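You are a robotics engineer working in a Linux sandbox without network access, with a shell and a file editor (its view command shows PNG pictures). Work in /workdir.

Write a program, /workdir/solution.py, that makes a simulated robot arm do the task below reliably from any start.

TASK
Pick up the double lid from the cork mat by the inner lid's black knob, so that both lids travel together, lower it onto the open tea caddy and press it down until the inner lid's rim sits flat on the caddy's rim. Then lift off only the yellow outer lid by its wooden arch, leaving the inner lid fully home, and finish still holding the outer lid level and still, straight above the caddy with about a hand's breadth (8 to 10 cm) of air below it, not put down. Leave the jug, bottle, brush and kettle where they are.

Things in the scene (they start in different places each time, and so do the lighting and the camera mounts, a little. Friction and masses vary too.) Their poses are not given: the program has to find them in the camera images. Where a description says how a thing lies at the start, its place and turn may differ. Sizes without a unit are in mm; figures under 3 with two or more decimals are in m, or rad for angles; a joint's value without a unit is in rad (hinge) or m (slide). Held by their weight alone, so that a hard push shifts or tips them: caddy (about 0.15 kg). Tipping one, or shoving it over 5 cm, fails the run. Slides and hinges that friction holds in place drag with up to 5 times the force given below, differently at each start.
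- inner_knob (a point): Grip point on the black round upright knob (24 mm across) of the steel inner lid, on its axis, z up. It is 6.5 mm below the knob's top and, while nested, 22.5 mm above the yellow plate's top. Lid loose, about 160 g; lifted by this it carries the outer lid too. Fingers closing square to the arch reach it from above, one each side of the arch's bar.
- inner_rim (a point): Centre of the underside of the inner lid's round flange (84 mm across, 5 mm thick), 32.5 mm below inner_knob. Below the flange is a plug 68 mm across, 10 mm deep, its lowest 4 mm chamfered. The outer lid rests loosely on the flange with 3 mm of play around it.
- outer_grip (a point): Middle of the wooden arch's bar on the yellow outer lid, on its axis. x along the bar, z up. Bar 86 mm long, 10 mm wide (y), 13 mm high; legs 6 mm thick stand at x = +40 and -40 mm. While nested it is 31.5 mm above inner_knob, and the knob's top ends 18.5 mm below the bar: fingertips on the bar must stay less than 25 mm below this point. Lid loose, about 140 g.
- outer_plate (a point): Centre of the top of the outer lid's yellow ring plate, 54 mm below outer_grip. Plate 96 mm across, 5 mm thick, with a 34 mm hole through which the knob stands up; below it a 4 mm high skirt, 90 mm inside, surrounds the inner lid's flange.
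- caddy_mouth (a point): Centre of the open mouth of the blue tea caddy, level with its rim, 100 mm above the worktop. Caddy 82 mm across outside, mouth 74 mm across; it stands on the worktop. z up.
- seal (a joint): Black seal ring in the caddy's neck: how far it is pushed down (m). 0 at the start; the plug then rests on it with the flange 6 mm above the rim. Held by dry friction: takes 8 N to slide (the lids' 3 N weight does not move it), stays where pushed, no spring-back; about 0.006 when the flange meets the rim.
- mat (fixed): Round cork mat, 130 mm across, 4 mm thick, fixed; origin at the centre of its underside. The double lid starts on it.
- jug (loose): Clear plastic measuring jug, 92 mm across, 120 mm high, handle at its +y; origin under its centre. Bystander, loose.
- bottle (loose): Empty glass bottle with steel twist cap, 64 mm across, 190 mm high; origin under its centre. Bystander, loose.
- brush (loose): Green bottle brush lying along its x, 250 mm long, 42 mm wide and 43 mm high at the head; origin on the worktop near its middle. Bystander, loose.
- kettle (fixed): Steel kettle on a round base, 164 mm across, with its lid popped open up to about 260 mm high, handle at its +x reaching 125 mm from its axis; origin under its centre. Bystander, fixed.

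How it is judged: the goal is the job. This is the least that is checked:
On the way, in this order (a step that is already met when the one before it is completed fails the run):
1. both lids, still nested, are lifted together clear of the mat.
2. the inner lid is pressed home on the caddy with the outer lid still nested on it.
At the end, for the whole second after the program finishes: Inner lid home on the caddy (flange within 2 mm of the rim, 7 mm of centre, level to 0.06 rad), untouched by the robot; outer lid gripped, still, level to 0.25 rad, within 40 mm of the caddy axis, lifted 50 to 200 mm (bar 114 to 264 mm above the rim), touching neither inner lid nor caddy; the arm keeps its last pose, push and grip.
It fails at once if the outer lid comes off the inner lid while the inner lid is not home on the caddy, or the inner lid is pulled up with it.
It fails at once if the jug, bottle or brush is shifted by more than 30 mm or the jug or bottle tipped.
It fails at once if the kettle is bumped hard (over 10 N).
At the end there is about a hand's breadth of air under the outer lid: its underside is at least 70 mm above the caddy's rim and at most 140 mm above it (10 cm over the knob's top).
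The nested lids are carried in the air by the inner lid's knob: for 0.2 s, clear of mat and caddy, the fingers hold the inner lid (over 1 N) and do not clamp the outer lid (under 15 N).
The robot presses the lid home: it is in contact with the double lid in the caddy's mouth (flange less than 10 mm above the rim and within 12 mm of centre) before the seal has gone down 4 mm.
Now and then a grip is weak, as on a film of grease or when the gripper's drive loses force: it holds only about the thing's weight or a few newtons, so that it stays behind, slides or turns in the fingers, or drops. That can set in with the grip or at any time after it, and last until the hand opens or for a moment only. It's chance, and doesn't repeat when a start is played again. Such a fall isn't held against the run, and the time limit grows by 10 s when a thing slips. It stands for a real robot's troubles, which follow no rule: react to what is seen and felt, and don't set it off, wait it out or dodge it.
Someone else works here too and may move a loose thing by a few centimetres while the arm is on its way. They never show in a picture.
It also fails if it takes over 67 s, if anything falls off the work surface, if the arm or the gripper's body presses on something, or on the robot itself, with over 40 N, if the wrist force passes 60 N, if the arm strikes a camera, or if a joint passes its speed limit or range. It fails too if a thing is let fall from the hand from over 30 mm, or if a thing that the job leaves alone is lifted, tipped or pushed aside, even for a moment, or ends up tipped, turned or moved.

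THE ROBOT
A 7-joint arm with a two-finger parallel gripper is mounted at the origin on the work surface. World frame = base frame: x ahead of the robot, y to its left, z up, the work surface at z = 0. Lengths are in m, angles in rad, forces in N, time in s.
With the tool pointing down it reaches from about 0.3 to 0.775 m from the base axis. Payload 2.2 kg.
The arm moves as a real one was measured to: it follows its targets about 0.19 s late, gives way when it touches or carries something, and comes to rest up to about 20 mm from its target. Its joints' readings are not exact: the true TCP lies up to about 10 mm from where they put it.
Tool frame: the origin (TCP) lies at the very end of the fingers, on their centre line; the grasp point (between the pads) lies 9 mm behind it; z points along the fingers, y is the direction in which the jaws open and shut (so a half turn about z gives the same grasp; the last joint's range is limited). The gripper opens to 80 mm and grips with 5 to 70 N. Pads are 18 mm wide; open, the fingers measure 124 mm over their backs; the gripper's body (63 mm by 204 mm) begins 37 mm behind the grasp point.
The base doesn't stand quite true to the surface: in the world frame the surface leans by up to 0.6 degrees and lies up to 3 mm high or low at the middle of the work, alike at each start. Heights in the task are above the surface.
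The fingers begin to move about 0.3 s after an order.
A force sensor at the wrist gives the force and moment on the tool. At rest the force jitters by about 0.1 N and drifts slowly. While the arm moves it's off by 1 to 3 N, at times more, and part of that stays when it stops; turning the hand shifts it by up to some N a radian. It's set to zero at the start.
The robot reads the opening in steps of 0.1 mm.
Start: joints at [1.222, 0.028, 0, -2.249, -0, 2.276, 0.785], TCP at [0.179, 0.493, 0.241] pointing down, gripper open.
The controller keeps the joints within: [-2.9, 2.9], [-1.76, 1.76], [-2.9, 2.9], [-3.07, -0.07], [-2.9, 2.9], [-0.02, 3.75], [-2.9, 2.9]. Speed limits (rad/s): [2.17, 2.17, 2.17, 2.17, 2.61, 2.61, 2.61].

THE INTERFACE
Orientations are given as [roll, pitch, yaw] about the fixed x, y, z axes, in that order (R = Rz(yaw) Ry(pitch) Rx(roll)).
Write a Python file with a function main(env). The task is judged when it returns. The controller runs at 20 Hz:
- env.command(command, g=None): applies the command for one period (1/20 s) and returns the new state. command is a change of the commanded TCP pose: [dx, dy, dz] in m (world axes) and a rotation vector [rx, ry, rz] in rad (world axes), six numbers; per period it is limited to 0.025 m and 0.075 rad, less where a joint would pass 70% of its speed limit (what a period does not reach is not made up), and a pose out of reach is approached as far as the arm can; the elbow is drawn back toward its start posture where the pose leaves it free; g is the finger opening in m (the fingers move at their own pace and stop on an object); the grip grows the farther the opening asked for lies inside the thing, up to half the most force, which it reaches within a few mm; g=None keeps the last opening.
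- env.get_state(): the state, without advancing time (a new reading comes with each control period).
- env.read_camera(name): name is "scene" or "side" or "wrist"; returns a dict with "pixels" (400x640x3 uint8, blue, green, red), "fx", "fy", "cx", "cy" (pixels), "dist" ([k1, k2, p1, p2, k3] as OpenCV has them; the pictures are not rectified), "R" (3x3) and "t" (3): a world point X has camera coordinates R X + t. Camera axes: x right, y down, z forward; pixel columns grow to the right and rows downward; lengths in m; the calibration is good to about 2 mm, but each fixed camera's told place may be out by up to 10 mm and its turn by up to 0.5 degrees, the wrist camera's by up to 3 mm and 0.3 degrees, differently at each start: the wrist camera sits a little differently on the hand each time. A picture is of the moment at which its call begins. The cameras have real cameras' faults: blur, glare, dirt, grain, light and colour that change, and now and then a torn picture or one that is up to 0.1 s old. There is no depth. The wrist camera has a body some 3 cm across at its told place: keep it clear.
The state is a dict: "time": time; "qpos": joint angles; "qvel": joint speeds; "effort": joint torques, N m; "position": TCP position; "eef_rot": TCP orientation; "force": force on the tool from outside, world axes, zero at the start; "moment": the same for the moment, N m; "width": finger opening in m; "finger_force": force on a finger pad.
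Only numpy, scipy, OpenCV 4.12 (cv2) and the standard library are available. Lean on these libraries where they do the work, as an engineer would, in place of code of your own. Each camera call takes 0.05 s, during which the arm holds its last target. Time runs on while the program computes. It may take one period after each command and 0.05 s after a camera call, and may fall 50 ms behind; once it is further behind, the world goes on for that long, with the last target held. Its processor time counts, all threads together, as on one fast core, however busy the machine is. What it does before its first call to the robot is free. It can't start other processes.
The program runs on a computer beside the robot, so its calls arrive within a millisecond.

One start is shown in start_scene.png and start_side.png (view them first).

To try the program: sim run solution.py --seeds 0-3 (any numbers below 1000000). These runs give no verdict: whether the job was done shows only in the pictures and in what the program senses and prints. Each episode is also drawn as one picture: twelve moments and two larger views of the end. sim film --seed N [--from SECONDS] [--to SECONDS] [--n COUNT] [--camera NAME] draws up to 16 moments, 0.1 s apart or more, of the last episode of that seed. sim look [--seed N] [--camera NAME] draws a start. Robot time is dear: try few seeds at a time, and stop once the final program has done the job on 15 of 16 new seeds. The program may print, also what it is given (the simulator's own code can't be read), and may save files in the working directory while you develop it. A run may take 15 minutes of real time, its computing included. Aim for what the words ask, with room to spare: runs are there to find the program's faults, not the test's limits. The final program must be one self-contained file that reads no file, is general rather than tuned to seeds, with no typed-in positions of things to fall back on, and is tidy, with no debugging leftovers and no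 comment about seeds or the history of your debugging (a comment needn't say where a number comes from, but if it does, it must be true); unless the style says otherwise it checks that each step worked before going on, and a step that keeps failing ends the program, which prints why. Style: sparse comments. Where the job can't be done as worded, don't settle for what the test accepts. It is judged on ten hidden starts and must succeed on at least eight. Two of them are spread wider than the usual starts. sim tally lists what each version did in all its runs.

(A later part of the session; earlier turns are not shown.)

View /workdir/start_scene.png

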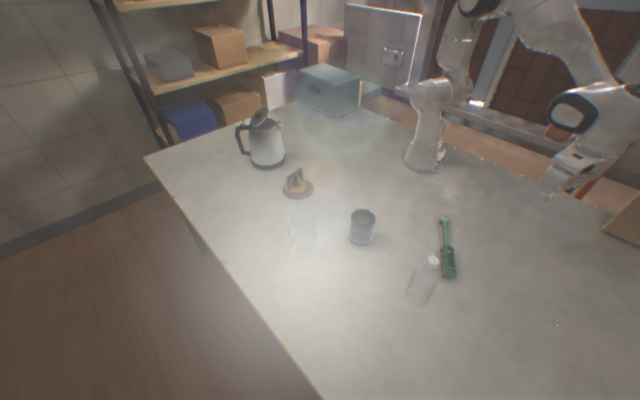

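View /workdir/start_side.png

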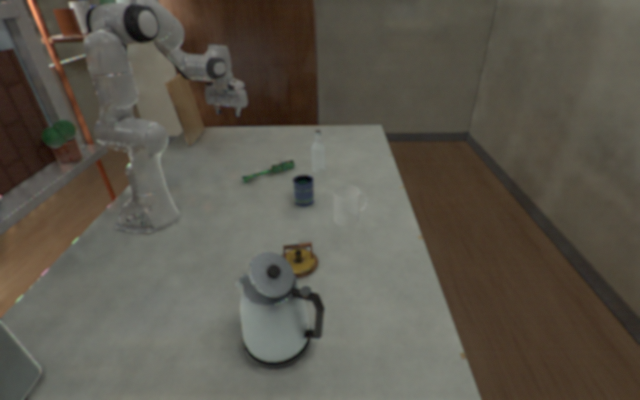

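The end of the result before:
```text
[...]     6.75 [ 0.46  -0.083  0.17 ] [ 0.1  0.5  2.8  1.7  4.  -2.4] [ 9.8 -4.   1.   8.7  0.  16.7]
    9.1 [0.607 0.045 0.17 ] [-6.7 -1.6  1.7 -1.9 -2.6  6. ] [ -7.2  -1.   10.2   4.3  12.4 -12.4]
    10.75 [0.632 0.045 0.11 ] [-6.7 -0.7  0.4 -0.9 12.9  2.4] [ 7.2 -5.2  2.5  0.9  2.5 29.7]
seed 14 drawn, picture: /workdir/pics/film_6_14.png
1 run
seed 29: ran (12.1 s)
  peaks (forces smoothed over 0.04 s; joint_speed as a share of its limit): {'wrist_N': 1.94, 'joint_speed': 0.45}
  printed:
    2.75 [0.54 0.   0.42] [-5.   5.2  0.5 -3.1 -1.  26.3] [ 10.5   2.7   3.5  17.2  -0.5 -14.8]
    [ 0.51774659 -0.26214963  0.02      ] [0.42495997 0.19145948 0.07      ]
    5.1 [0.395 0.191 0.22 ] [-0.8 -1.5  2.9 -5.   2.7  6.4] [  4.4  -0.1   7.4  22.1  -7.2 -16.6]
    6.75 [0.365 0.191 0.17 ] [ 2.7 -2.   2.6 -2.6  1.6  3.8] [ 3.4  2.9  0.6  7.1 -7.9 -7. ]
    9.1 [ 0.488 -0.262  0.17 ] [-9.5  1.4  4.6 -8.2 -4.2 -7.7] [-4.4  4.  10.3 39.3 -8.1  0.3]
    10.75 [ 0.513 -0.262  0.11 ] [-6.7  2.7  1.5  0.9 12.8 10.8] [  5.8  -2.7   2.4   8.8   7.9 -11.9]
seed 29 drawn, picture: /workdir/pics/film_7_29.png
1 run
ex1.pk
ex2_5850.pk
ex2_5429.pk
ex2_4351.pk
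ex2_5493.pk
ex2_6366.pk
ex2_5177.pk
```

```bash
cd /workdir; python3 -c "
import cv2,numpy as np,pickle,glob
np.set_printoptions(precision=1,suppress=True,linewidth=170)
rows=[];sv=[]
for f in sorted(glob.glob('data/ex2*')):
  log,pics=pickle.load(open(f,'rb'))
  I=[]
  for p in pics[3:]:
    im=p['pixels'].astype('f4'); m=np.median(im.reshape(-1,3),0); print(m,end=' '); I.append(np.clip(im/m*130,0,255).astype('u1'))
  print(); sv.append(I[0]); rows.append(np.hstack([I[2],I[3],I[4]]))
cv2.imwrite('m.png',np.vstack([np.hstack(sv[i:i+2]) for i in (0,2,4)]))
cv2.imwrite('m2.png',np.vstack(rows[:3]));cv2.imwrite('m3.png',np.vstack(rows[3:]))
for p,r,b,e,s in log[-80:]: print(round(s['time'],2),p*1e3,(s['position']-p)*1e3,b*1e3,s['qvel']*100)
"
```

View /workdir/m.png

View /workdir/m2.png

View /workdir/m3.png

```text
[187. 194. 196.] [208. 214. 216.] [231. 235. 237.] [196. 203. 205.] [215. 221. 223.] 
[115. 124. 118.] [142. 152. 145.] [152. 163. 156.] [139. 148. 143.] [148. 158. 152.] 
[184. 193. 194.] [222. 229. 229.] [208. 218. 218.] [188. 198. 201.] [209. 219. 221.] 
[34. 37. 36.] [40. 42. 41.] [32. 34. 33.] [39. 41. 40.] [31. 39. 43.] 
[28. 34. 34.] [39. 46. 46.] [37. 43. 44.] [27. 33. 34.] [32. 40. 41.] 
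[113. 114. 114.] [122. 123. 123.] [140. 141. 140.] [120. 120. 120.] [139. 140. 140.] 
6.7 [460.2 -83.2 170. ] [-0.1 -0.5 -2.8] [ 9.7 -4.2  0.3  8.1 -1.3 17.5] [-4.8  3.7  4.7  7.3 -0.2  0.1  0.1]
6.75 [460.2 -83.2 170. ] [ 1.3 -0.8 -2.2] [ 9.8 -4.   1.   8.7  0.  16.7] [-4.6  2.8  4.7  6.7  0.1  0.1  0. ]
6.85 [460.6 -82.8 170. ] [ 3.2 -1.7 -0.9] [ 9.7 -4.   1.2  8.8  0.3 16.5] [-4.2  1.1  4.3  4.3  0.   0.1 -0. ]
6.9 [462.  -81.6 170. ] [ 2.6 -3.  -0.4] [ 9.5 -3.9  1.2  8.9  0.8 16.4] [-3.   0.5  3.2  2.9 -0.  -0.  -0.1]
6.95 [464.3 -79.6 170. ] [ 0.9 -5.  -0. ] [ 9.3 -3.8  1.2  9.1  1.3 16.3] [-3.   0.5  3.7  2.1 -0.1 -0.  -0. ]
7.0 [467.3 -77.  170. ] [-1.6 -7.4  0.3] [ 9.  -3.8  1.2  9.3  1.9 16.2] [-2.9  1.1  5.   2.7  0.1 -0.2  0.1]
7.05 [471.  -73.7 170. ] [ -4.5 -10.1   0.5] [ 8.8 -3.7  1.2  9.5  2.5 16. ] [-1.9  2.5  6.3  4.2 -0.2  0.1 -0. ]
7.1 [475.4 -69.8 170. ] [ -7.7 -12.8   0.7] [ 8.6 -3.6  1.2  9.7  3.2 15.8] [-0.6  4.6  7.8  6.8  0.1  0.2 -0. ]
7.15 [480.4 -65.5 170. ] [-10.8 -15.5   1. ] [ 8.4 -3.4  1.1  9.9  3.9 15.4] [ 0.1  7.2 10.  10.3 -0.2 -0.1 -0. ]
7.2 [485.8 -60.7 170. ] [-13.7 -18.1   1.3] [ 8.3 -3.2  1.1 10.1  4.7 14.8] [-0.1 10.1 12.6 14.   0.  -0.2  0. ]
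7.25 [491.8 -55.4 170. ] [-16.4 -20.5   1.6] [ 8.2 -3.   1.  10.4  5.6 13.9] [ 0.  13.2 14.9 18.3 -0.2 -2.2  3.5]
7.3 [498.1 -49.9 170. ] [-18.9 -22.9   1.8] [ 8.2 -2.7  0.9 10.7  6.5 12.7] [-0.  16.6 17.2 22.8 -0.1 -5.3 10.5]
7.35 [504.8 -44.  170. ] [-21.2 -24.9   2. ] [ 8.3 -2.3  0.9 11.   7.5 11.3] [-0.  19.7 19.3 27.2 -0.1 -7.6 16.4]
7.4 [511.7 -38.  170. ] [-23.1 -26.8   2.3] [ 8.4 -1.9  0.8 11.4  8.5  9.7] [ 0.5 22.5 20.5 31.6  0.1 -9.7 20.5]
7.45 [518.8 -31.7 170. ] [-24.7 -28.3   2.5] [ 8.6 -1.4  0.6 11.8  9.6  8.1] [  3.7  25.5  19.2  36.    0.6 -11.3  23.5]
7.5 [526.1 -25.3 170. ] [-25.9 -29.3   2.7] [ 8.8 -0.9  0.5 12.1 10.5  6.5] [  7.3  28.2  17.5  39.6   0.4 -12.8  26.2]
7.55 [533.4 -18.9 170. ] [-26.7 -29.8   2.8] [ 9.  -0.4  0.4 12.5 11.5  4.9] [ 10.3  30.6  16.3  43.2   0.3 -14.   28.2]
7.6 [540.7 -12.5 170. ] [-27.1 -29.9   2.9] [ 9.2  0.2  0.2 12.9 12.5  3.4] [ 12.3  32.8  15.3  46.    0.  -14.9  29.8]
7.65 [548.   -6.1 170. ] [-27.2 -29.5   2.9] [ 9.5  0.7  0.1 13.2 13.4  1.9] [ 13.7  34.5  14.3  48.7  -0.  -16.   30.7]
7.7 [555.1   0.1 170. ] [-27.  -28.7   2.8] [ 9.8  1.2 -0.  13.5 14.3  0.5] [ 14.7  36.   13.3  51.    0.1 -17.   30.8]
7.75 [562.    6.2 170. ] [-26.5 -27.6   2.7] [10.   1.7 -0.2 13.8 15.1 -0.8] [ 15.3  37.2  12.5  52.6   0.1 -17.7  30.3]
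7.8 [568.7  12.  170. ] [-25.7 -26.2   2.5] [10.3  2.1 -0.3 14.1 15.9 -2.1] [ 15.4  37.7  11.3  54.    0.  -18.2  29.5]
7.85 [575.   17.6 170. ] [-24.6 -24.8   2.3] [10.5  2.5 -0.4 14.3 16.7 -3.4] [ 15.1  38.2  10.2  54.7   0.  -18.7  28. ]
7.9 [581.   22.8 170. ] [-23.2 -23.1   1.9] [10.8  2.9 -0.6 14.5 17.4 -4.6] [ 14.8  38.2   9.1  54.7  -0.2 -19.   26.7]
7.95 [586.5  27.7 170. ] [-21.6 -21.3   1.6] [11.   3.2 -0.7 14.7 18.  -5.7] [ 14.1  37.6   8.   54.5  -0.  -19.1  25. ]
8.0 [591.4  32.  170. ] [-19.7 -19.4   1.2] [11.2  3.5 -0.7 14.8 18.6 -6.7] [ 13.5  36.7   6.9  53.4  -0.1 -18.9  23.1]
8.05 [595.8  35.9 170. ] [-17.5 -17.3   0.8] [11.3  3.8 -0.8 14.9 19.2 -7.7] [ 12.6  35.5   5.7  51.6   0.1 -18.3  21.2]
8.1 [599.5  39.1 170. ] [-15.  -15.1   0.4] [11.5  4.  -0.8 14.9 19.7 -8.6] [ 11.8  33.7   5.   49.3   0.1 -17.7  19.3]
8.15 [602.6  41.8 170. ] [-12.3 -12.8  -0.1] [11.6  4.2 -0.9 14.9 20.1 -9.4] [ 10.7  31.7   4.1  46.7  -0.1 -17.   17.3]
8.2 [604.8  43.8 170. ] [ -9.3 -10.3  -0.6] [ 11.6   4.3  -0.9  14.9  20.5 -10.2] [  9.8  29.    3.4  42.7  -0.  -15.5  15.2]
8.25 [606.2  45.  170. ] [-5.9 -7.6 -1. ] [ 11.6   4.4  -0.8  14.8  20.8 -11. ] [  8.5  26.2   2.4  38.1  -0.  -14.   13. ]
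8.3 [606.7  45.4 170. ] [-2.3 -4.8 -1.5] [ 11.6   4.5  -0.8  14.7  21.1 -11.6] [  7.2  22.7   1.7  33.    0.  -12.   10.7]
8.35 [606.7  45.4 170. ] [ 1.1 -2.2 -2. ] [ 11.1   4.9  -0.3  14.1  22.7 -14.9] [ 5.5 18.8  0.8 26.9  0.1 -9.9  8.1]
8.4 [606.7  45.4 170. ] [ 3.7 -0.3 -2.5] [ 10.4   5.1   0.2  13.3  24.  -17.9] [ 4.1 14.5  0.1 20.4  0.  -8.1  6.6]
8.45 [606.7  45.4 170. ] [ 5.5  0.8 -2.9] [  9.4   5.    0.9  12.5  25.1 -20.8] [ 2.5  9.9 -0.  14.  -0.  -7.2  6.5]
8.5 [606.7  45.4 170. ] [ 6.5  1.4 -3.2] [  8.3   4.8   1.6  11.8  25.7 -23.4] [ 1.1  5.6 -0.1  8.6  0.1 -6.1  6.1]
8.55 [606.7  45.4 170. ] [ 6.9  1.6 -3.3] [  7.    4.3   2.4  11.1  25.8 -25.4] [ 0.2  1.7 -0.1  4.1  0.  -5.2  5.7]
8.6 [606.7  45.4 170. ] [ 6.8  1.6 -3.1] [  5.7   3.8   3.2  10.4  25.4 -26.6] [ 0.1  0.1  0.   1.7  0.  -3.6  5.1]
8.65 [606.7  45.4 170. ] [ 6.7  1.7 -3. ] [  4.4   3.3   3.9   9.8  24.5 -27. ] [ 0.   0.1 -0.1  0.5  0.1 -2.   4.6]
8.7 [606.7  45.4 170. ] [ 6.6  1.6 -3. ] [  3.1   2.9   4.7   9.1  23.3 -26.5] [ 0.   0.   0.1 -0.1 -0.1 -1.2  3.8]
8.75 [606.7  45.4 170. ] [ 6.5  1.6 -3.1] [  1.8   2.4   5.4   8.5  21.9 -25.3] [-0.   0.1 -0.2 -0.   0.  -0.2  2.3]
8.8 [606.7  45.4 170. ] [ 6.5  1.6 -3.1] [  0.5   1.9   6.2   7.9  20.4 -23.7] [ 0.2 -0.1  0.2  0.   0.2 -0.2  1. ]
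8.85 [606.7  45.4 170. ] [ 6.5  1.7 -3.1] [ -0.8   1.4   6.9   7.3  18.8 -21.9] [-0.  -0.1  0.  -0.  -0.  -0.1 -0.2]
8.9 [606.7  45.4 170. ] [ 6.6  1.6 -3. ] [ -2.1   0.9   7.7   6.8  17.3 -20. ] [ 0.1 -0.4 -0.  -0.1  0.1  0.1 -0.1]
8.95 [606.7  45.4 170. ] [ 6.6  1.7 -2.8] [ -3.4   0.4   8.4   6.2  15.8 -18.1] [-0.  -1.1 -0.  -0.1 -0.1 -0.   0.1]
9.0 [606.7  45.4 170. ] [ 6.7  1.6 -2.3] [ -4.6  -0.    9.1   5.6  14.5 -16.2] [-0.  -2.3 -0.  -0.6  0.   0.1 -0. ]
9.05 [606.7  45.4 170. ] [ 6.7  1.6 -1.7] [ -5.9  -0.5   9.7   4.9  13.3 -14.3] [ 0.1 -4.1  0.  -2.4  0.1  0.1 -0.1]
9.1 [606.7  45.4 170. ] [ 6.2  1.6 -1. ] [ -7.2  -1.   10.2   4.3  12.4 -12.4] [-0.  -5.9 -0.1 -4.9  0.1 -0.   0. ]
9.2 [606.9  45.4 169.3] [4.2 1.5 1.3] [ -7.6  -1.1  10.3   4.2  12.3 -12.1] [-0.1 -8.4 -0.2 -8.4 -0.1 -0.   0.2]
9.25 [607.7  45.4 167.4] [2.3 1.4 3.9] [ -7.8  -1.2  10.3   4.1  12.2 -11.8] [ 0.  -7.6  0.  -7.7  0.1  0.   0. ]
9.3 [609.   45.4 164.5] [0.1 1.3 7.5] [ -7.9  -1.2  10.2   4.   12.1 -11.5] [-0.  -6.   0.  -6.5 -0.1 -0.1 -0.1]
9.35 [610.6  45.4 160.6] [-2.3  1.3 11.6] [ -8.1  -1.3  10.1   3.9  12.  -11.2] [ 0.  -2.9 -0.2 -4.3  0.   0.1 -0. ]
9.4 [612.5  45.4 156.1] [-4.8  1.2 15.8] [ -8.1  -1.4   9.9   3.8  11.9 -10.9] [ 0.   0.5  0.  -2.4  0.1 -0.   0. ]
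9.45 [614.6  45.4 151. ] [-7.7  1.1 20. ] [ -8.1  -1.4   9.7   3.7  11.8 -10.6] [ 0.1  0.4 -0.1 -4.2  0.1 -0.1 -0. ]
9.5 [616.8  45.4 145.6] [-11.    1.   24.3] [ -8.   -1.5   9.4   3.6  11.5 -10.3] [ 0.2  2.1 -0.1 -3.6  0.   0.  -0.1]
9.55 [619.2  45.4 140. ] [-14.1   1.   28.2] [ -7.8  -1.5   8.9   3.6  11.1 -10. ] [-0.   6.3 -0.3 -0.5 -0.1  1.   0.1]
9.6 [621.5  45.4 134.4] [-16.6   0.9  31.3] [-7.4 -1.6  8.3  3.5 10.6 -9.7] [-0.1 11.3 -0.2  0.1  0.   8.9 -0.1]
9.65 [623.7  45.4 129. ] [-18.7   0.8  33. ] [-6.9 -1.6  7.6  3.5  9.9 -9.4] [ 0.  16.3 -0.4  0.1  0.  15.7 -0. ]
9.7 [625.9  45.4 123.9] [-20.4   0.6  33.2] [-6.4 -1.7  6.8  3.4  9.2 -9.1] [ 0.  20.8 -0.6  0.2  0.  20.8 -0. ]
9.75 [627.8  45.4 119.4] [-21.7   0.5  31.9] [-5.7 -1.7  5.9  3.4  8.5 -8.8] [-0.1 24.8 -0.5  1.4  0.  23.2 -0.2]
9.8 [629.4  45.4 115.5] [-22.5   0.3  29.3] [-4.9 -1.7  5.1  3.4  7.8 -8.4] [ 0.  28.4 -0.6  5.1 -0.  22.6 -0.1]
9.85 [630.6  45.4 112.6] [-22.6   0.2  25.6] [-4.  -1.7  4.3  3.3  7.1 -8.1] [ 0.1 30.9 -0.5  9.6 -0.  20.6  0.1]
9.9 [631.4  45.4 110.7] [-21.8   0.1  21.1] [-3.2 -1.8  3.6  3.3  6.4 -7.7] [ 0.  31.8 -0.6 13.2 -0.1 17.9  0. ]
9.95 [631.7  45.4 110. ] [-20.1   0.1  15.8] [-2.2 -1.8  3.   3.3  5.7 -7.3] [ 0.2 30.6 -0.6 15.8  0.1 14.6  0.1]
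10.0 [631.7  45.4 110. ] [-18.1   0.1  10.6] [ 0.7 -1.8  1.1  3.3  2.  -4.9] [ 0.  27.9 -0.6 16.5  0.  11.1 -0. ]
10.05 [631.7  45.4 110. ] [-16.    0.1   6.2] [ 3.6 -1.8 -0.4  3.4 -1.7 -2.5] [ 0.  24.2 -0.5 16.5  0.   8.4 -0. ]
10.1 [631.7  45.4 110. ] [-13.7   0.1   3. ] [ 6.2 -1.9 -1.5  3.5 -5.3  0. ] [ 0.  20.5 -0.3 16.8  0.1  7.4 -0.1]
10.15 [631.7  45.4 110. ] [-11.2   0.3   0.7] [ 8.6 -1.9 -2.3  3.7 -8.8  2.5] [-0.2 17.8 -0.1 17.2 -0.2  6.1 -0. ]
10.2 [631.7  45.4 110. ] [-8.5  0.4 -0.8] [ 10.6  -2.   -2.5   3.8 -11.9   5.1] [-0.1 15.7 -0.1 17.4  0.   5.1  0.1]
10.25 [631.7  45.4 110. ] [-5.8  0.6 -1.8] [ 12.2  -2.1  -2.2   3.8 -14.4   7.6] [ 0.1 13.5  0.  16.5 -0.1  3.7  0.1]
10.3 [631.7  45.4 110. ] [-3.1  0.8 -2.4] [ 13.3  -2.3  -1.7   3.7 -16.1  10.2] [ 0.  11.3  0.1 15.3  0.   2.6 -0.2]
10.35 [631.7  45.4 110. ] [-0.8  0.9 -2.6] [ 14.1  -2.6  -1.1   3.6 -16.6  12.7] [-0.1  9.3 -0.1 13.9 -0.   1.1  0.1]
10.4 [631.7  45.4 110. ] [ 1.3  1.1 -2.6] [ 14.3  -2.9  -0.4   3.4 -16.1  15.3] [ 0.   7.  -0.1 11.9  0.1 -0.  -0. ]
10.45 [631.7  45.4 110. ] [ 3.1  1.1 -2.3] [ 13.9  -3.2   0.3   3.1 -14.8  17.9] [ 0.   4.9 -0.   9.8 -0.1  0.1 -0. ]
10.5 [631.7  45.4 110. ] [ 4.5  1.2 -1.9] [ 13.2  -3.6   0.9   2.8 -12.8  20.4] [-0.1  2.9 -0.2  7.2 -0.   0.1 -1.1]
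10.55 [631.7  45.4 110. ] [ 5.6  1.2 -1.4] [ 12.2  -4.    1.5   2.4 -10.2  23. ] [ 0.   1.2 -0.2  4.1  0.1 -0.1 -2.8]
10.6 [631.7  45.4 110. ] [ 6.2  1.1 -0.9] [11.1 -4.3  1.9  2.  -7.3 25.4] [-0.1 -0.1 -0.5  2.3  0.   0.2 -3.8]
10.65 [631.7  45.4 110. ] [ 6.6  0.9 -0.5] [ 9.8 -4.7  2.2  1.6 -4.2 27.3] [-0.   0.  -0.6  1.  -0.   0.2 -4.5]
10.7 [631.7  45.4 110. ] [ 6.7  0.7 -0.4] [ 8.5 -5.   2.3  1.2 -0.9 28.8] [-0.   0.2 -0.6 -0.2  0.2 -0.2 -4.7]
10.75 [631.7  45.4 110. ] [ 6.7  0.5 -0.4] [ 7.2 -5.2  2.5  0.9  2.5 29.7] [-0.  -0.1 -0.6  0.  -0.   0.  -4.4]
```

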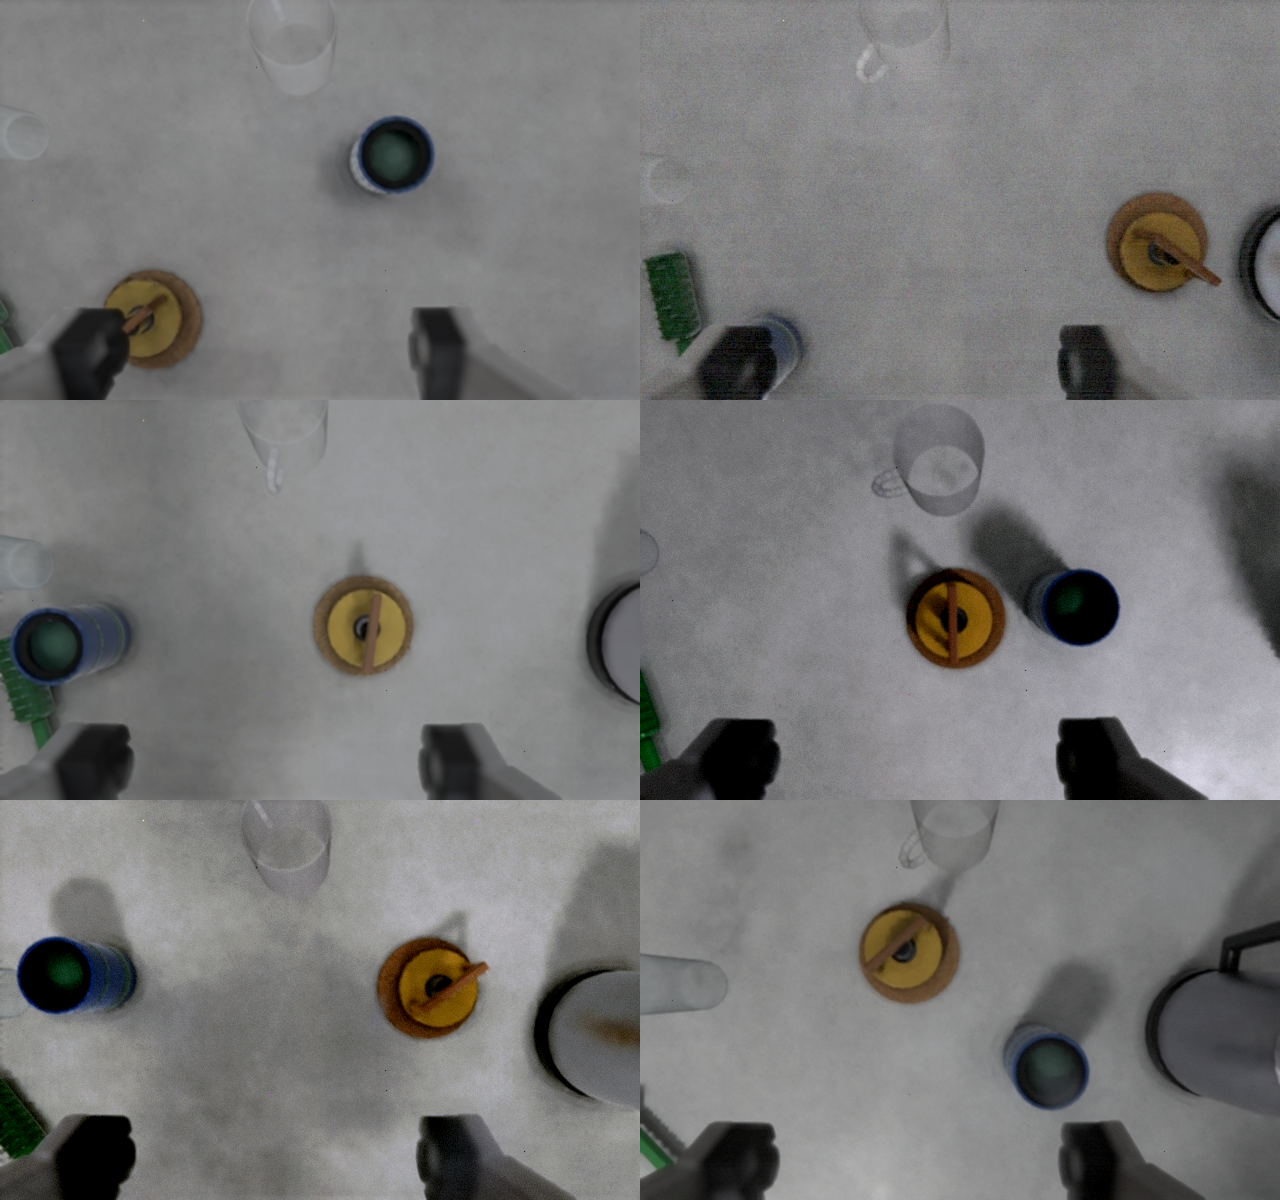

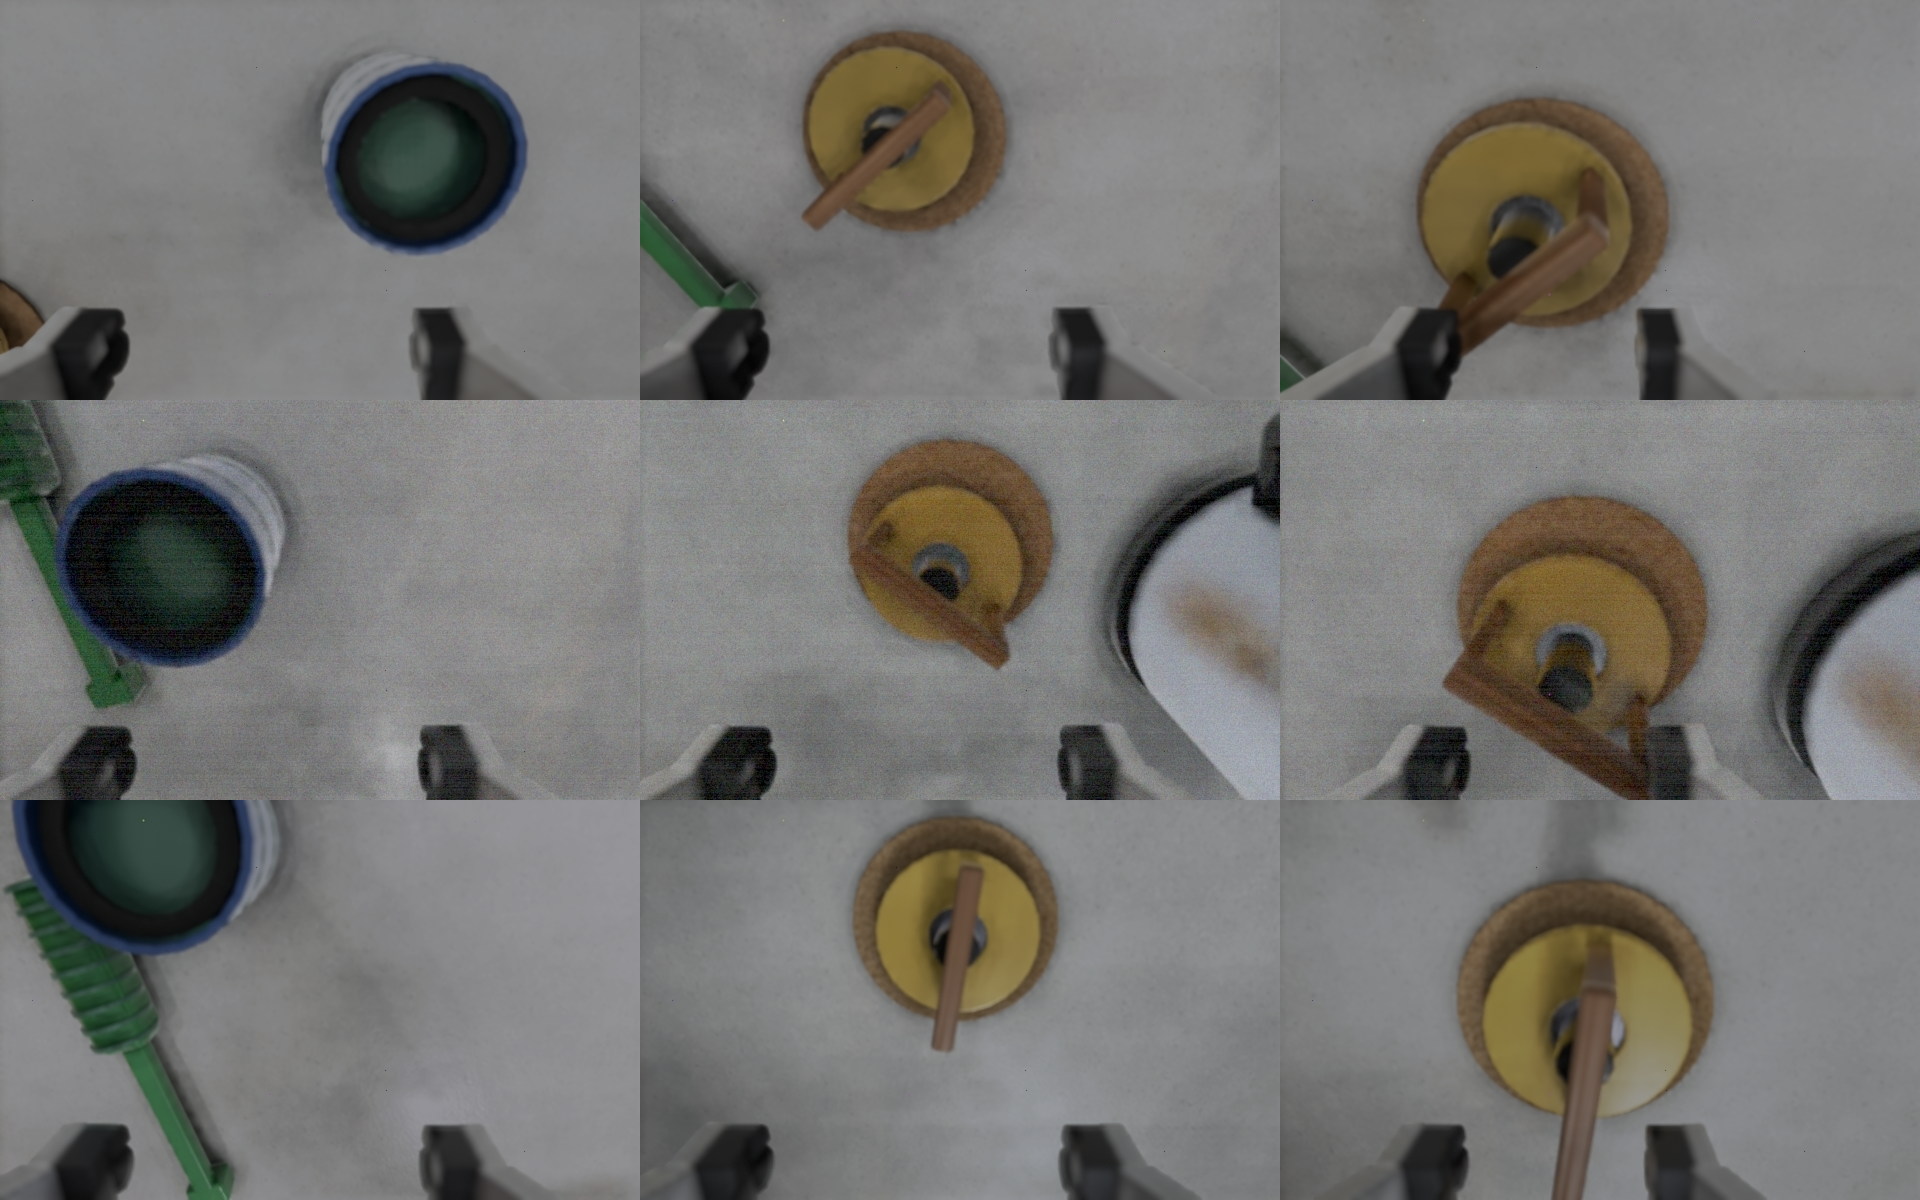

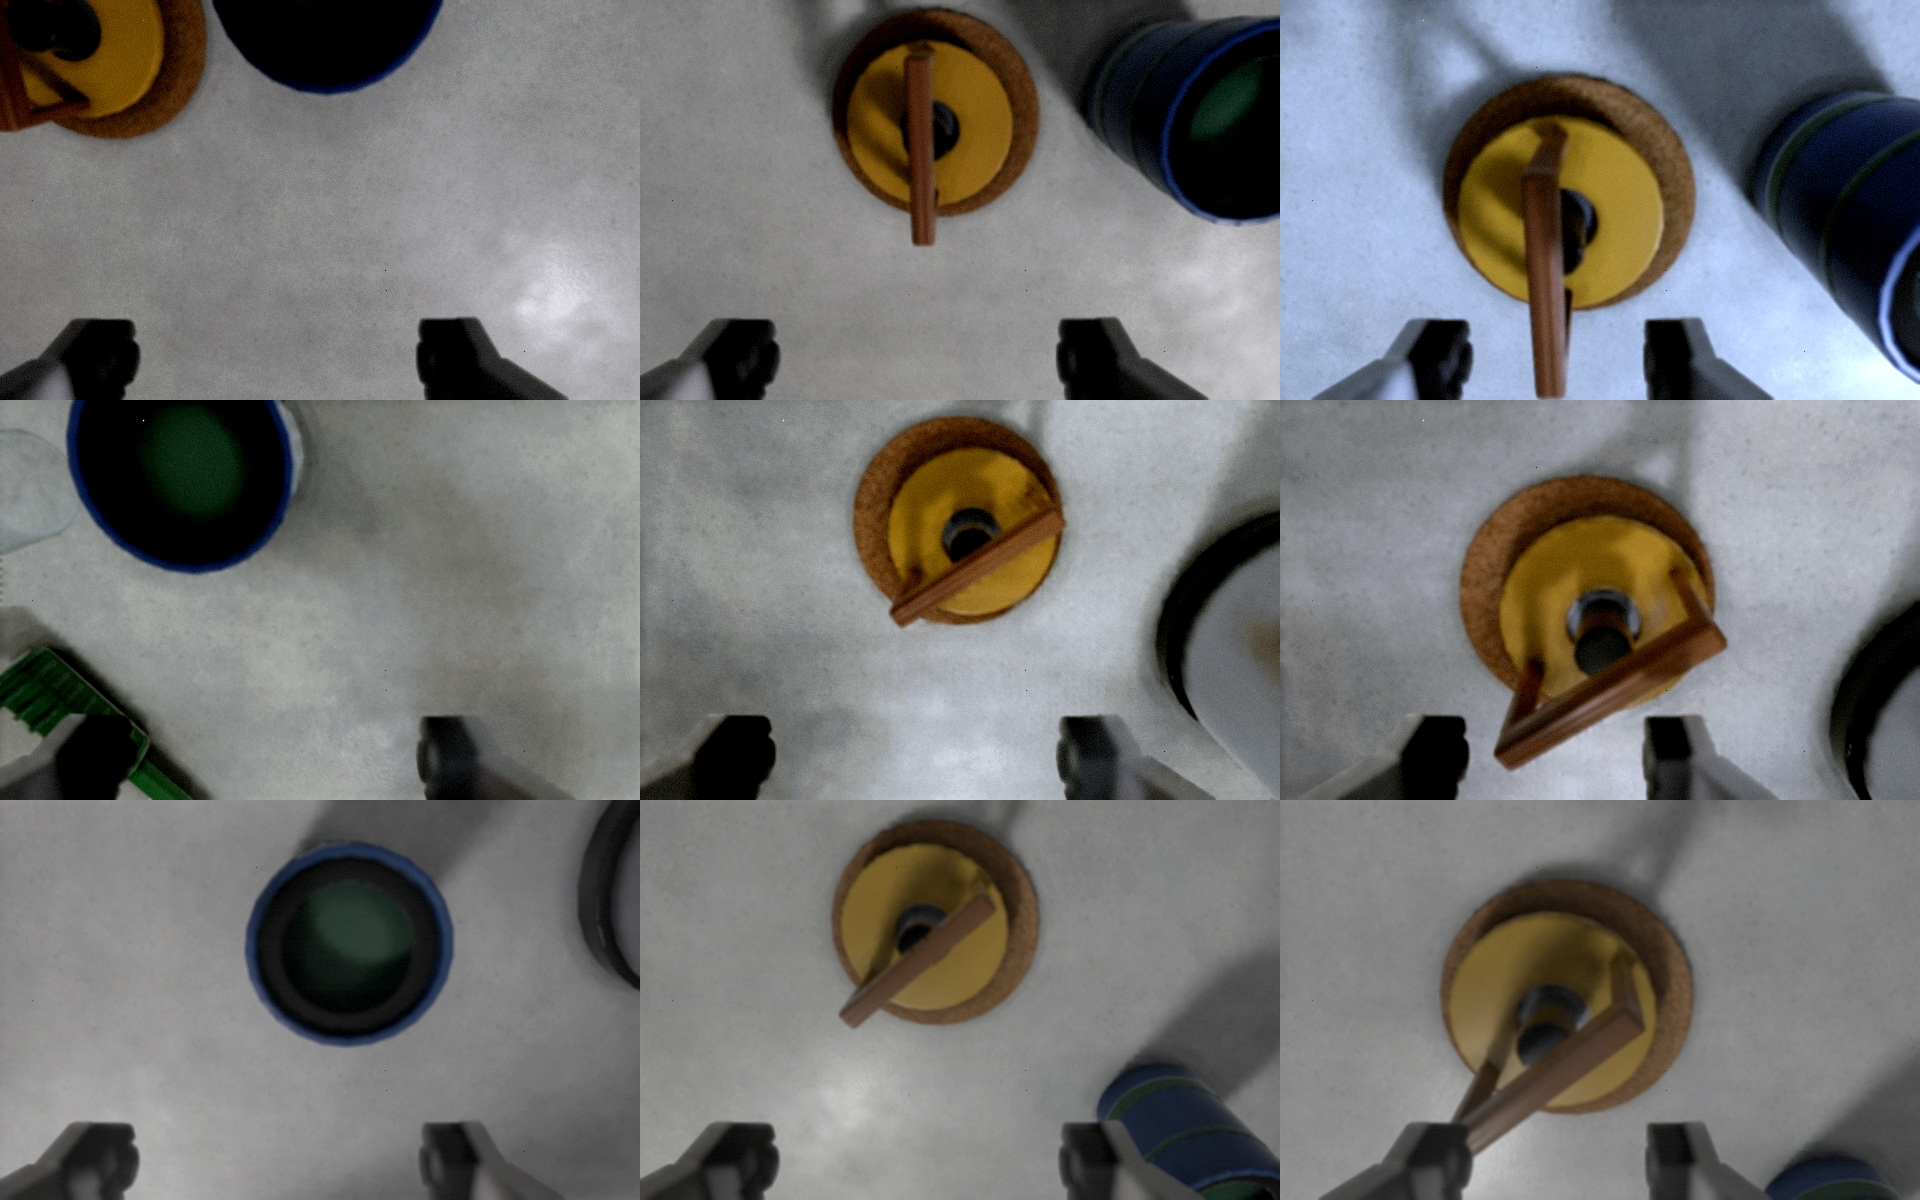

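```bash
cd /workdir; cat > kin.py <<'E'
import numpy as np
from scipy.spatial.transform import Rotation as Rot
DH=[(0,.333,0),(0,0,-np.pi/2),(0,.316,np.pi/2),(.0825,0,np.pi/2),(-.0825,.384,-np.pi/2),(0,0,np.pi/2),(.088,0,np.pi/2)]
TOOL=.107+.1124
def fk(q):
    T=np.eye(4);Z=[];O=[]
    for (a,d,al),t in zip(DH,q):
        c,s,ca,sa=np.cos(t),np.sin(t),np.cos(al),np.sin(al)
        T=T@np.array([[c,-s,0,a],[s*ca,c*ca,-sa,-d*sa],[s*sa,c*sa,ca,d*ca],[0,0,0,1]]);Z.append(T[:3,2]);O.append(T[:3,3])
    p=T[:3,3]+TOOL*T[:3,2];h=np.sqrt(.5);R=T[:3,:3]@np.array([[h,h,0],[-h,h,0],[0,0,1]])
    Z=np.array(Z);return p,R,np.vstack([np.cross(Z,p-np.array(O)).T,Z.T])
E
cat > ident.py <<'E'
import pickle,glob
from kin import *
from scipy.optimize import least_squares
np.set_printoptions(precision=4,suppress=True,linewidth=170)
q0=np.array([1.222,.028,0,-2.249,0,2.276,.785])
runs=[]
for f in sorted(glob.glob('data/ex2*')):
    log,pics=pickle.load(open(f,'rb'))
    s0=pics[0]['s']; p=s0['position'].copy();R=Rot.from_euler('xyz',s0['eef_rot']);b=np.zeros(6)
    N=int(round(log[-1][4]['time']*20));U=np.zeros((N,6));Q=np.full((N,7),np.nan)
    for pp,rv,bb,e,s in log:
        k=int(round(s['time']*20))-1;R1=Rot.from_rotvec(rv)
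        U[k]=np.r_[pp-p,(R1*R.inv()).as_rotvec()]+bb-b;p,R,b=pp,R1,bb;Q[k]=s['qpos']
    runs.append((U,Q))
for s in (log[5][4],log[100][4],log[-1][4]):
    p,R,J=fk(s['qpos']);print(p-s['position'],(Rot.from_matrix(R)*Rot.from_euler('xyz',s['eef_rot']).inv()).as_rotvec())
def ik(U,kn):
    q=q0.copy();p,R,J=fk(q);out=[]
    for u in U:
        p=p+u[:3];R=Rot.from_rotvec(u[3:]).as_matrix()@R
        for i in range(2):
            p1,R1,J=fk(q);Ji=np.linalg.pinv(J)
            q=q+Ji@np.r_[p-p1,Rot.from_matrix(R@R1.T).as_rotvec()]+(i==0)*kn*(np.eye(7)-Ji@J)@(q0-q)
        out.append(q)
    return np.array(out)
def sim(QC,x):
    tau,m,db,off=x.reshape(4,7); n=10;dt=.05/n
    q=np.tile(q0,(QC.shape[1],1))+[0,.004,0,0,0,0,0];v=0*q;out=[];prev=QC[0]
    for qc in QC:
        for i in range(n):
            c=prev+(qc-prev)*(i+1)/n
            w=m*v+dt*(c+off-q); w=np.sign(w)*np.maximum(abs(w)-dt*db,0); v=w/(m+dt*tau); q=q+dt*v
        prev=qc;out.append(q)
    return np.array(out)
Q=np.stack([r[1] for r in runs],1)
for kn in (.02,.04,.06,.1):
    QC=np.stack([ik(r[0],kn) for r in runs],1)
    r=least_squares(lambda x:np.nan_to_num(sim(QC,x)-Q).ravel(),np.r_[[.15]*7,[.005]*7,[.008]*7,[0]*7],bounds=(np.r_[[.01]*7,[0]*14,[-1]*7],1),x_scale=np.r_[[.1]*7,[.005]*21],max_nfev=15)
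    print(kn,np.sqrt((r.fun.reshape(-1,7)**2).mean(0)));print(r.x.reshape(4,7))
E
time python3 ident.py
```

```text
[-0.     -0.     -0.0002] [0. 0. 0.]
[ 0.      0.     -0.0002] [-0. -0.  0.]
[ 0.      0.     -0.0002] [-0. -0.  0.]
0.02 [0.1013 0.0255 0.1629 0.0104 0.0784 0.0137 0.0685]
[[ 1.      0.2679  0.01    0.2562  0.9713  0.2234  0.1497]
 [ 0.101   0.0207  0.      0.0217  0.      0.0098  0.    ]
 [ 0.      0.0133  0.      0.0172  0.1352  0.026   0.0659]
 [-0.417   0.0012  0.3237 -0.0072 -0.0053  0.0277  0.0417]]
0.04 [0.1002 0.0242 0.1622 0.0103 0.0754 0.013  0.0665]
[[ 1.      0.2642  0.01    0.2561  0.01    0.2206  0.1557]
 [ 0.0679  0.022   0.      0.0217  0.0001  0.0103  0.    ]
 [ 0.      0.0139  0.      0.0171  0.1939  0.026   0.0624]
 [-0.412   0.0015  0.318  -0.0071 -0.0056  0.0271  0.041 ]]
0.06 [0.0994 0.0236 0.1625 0.0103 0.0741 0.0127 0.0655]
[[ 1.      0.2625  0.01    0.2559  0.01    0.2183  0.1571]
 [ 0.0564  0.0226  0.      0.0217  0.      0.0107  0.    ]
 [ 0.      0.0142  0.      0.0171  0.1915  0.0259  0.0608]
 [-0.4101  0.0016  0.3157 -0.007  -0.0065  0.0268  0.0407]]
0.1 [0.0984 0.0231 0.1625 0.0104 0.0728 0.0123 0.0644]
[[ 1.      0.2608  0.01    0.2558  0.01    0.2155  0.1596]
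 [ 0.0537  0.0234  0.0014  0.0217  0.      0.011   0.    ]
 [ 0.      0.0143  0.      0.017   0.1853  0.0259  0.0588]
 [-0.4084  0.0017  0.3143 -0.0069 -0.0087  0.0264  0.0401]]

real	2m23.579s
user	2m43.163s
sys	0m0.509s
```

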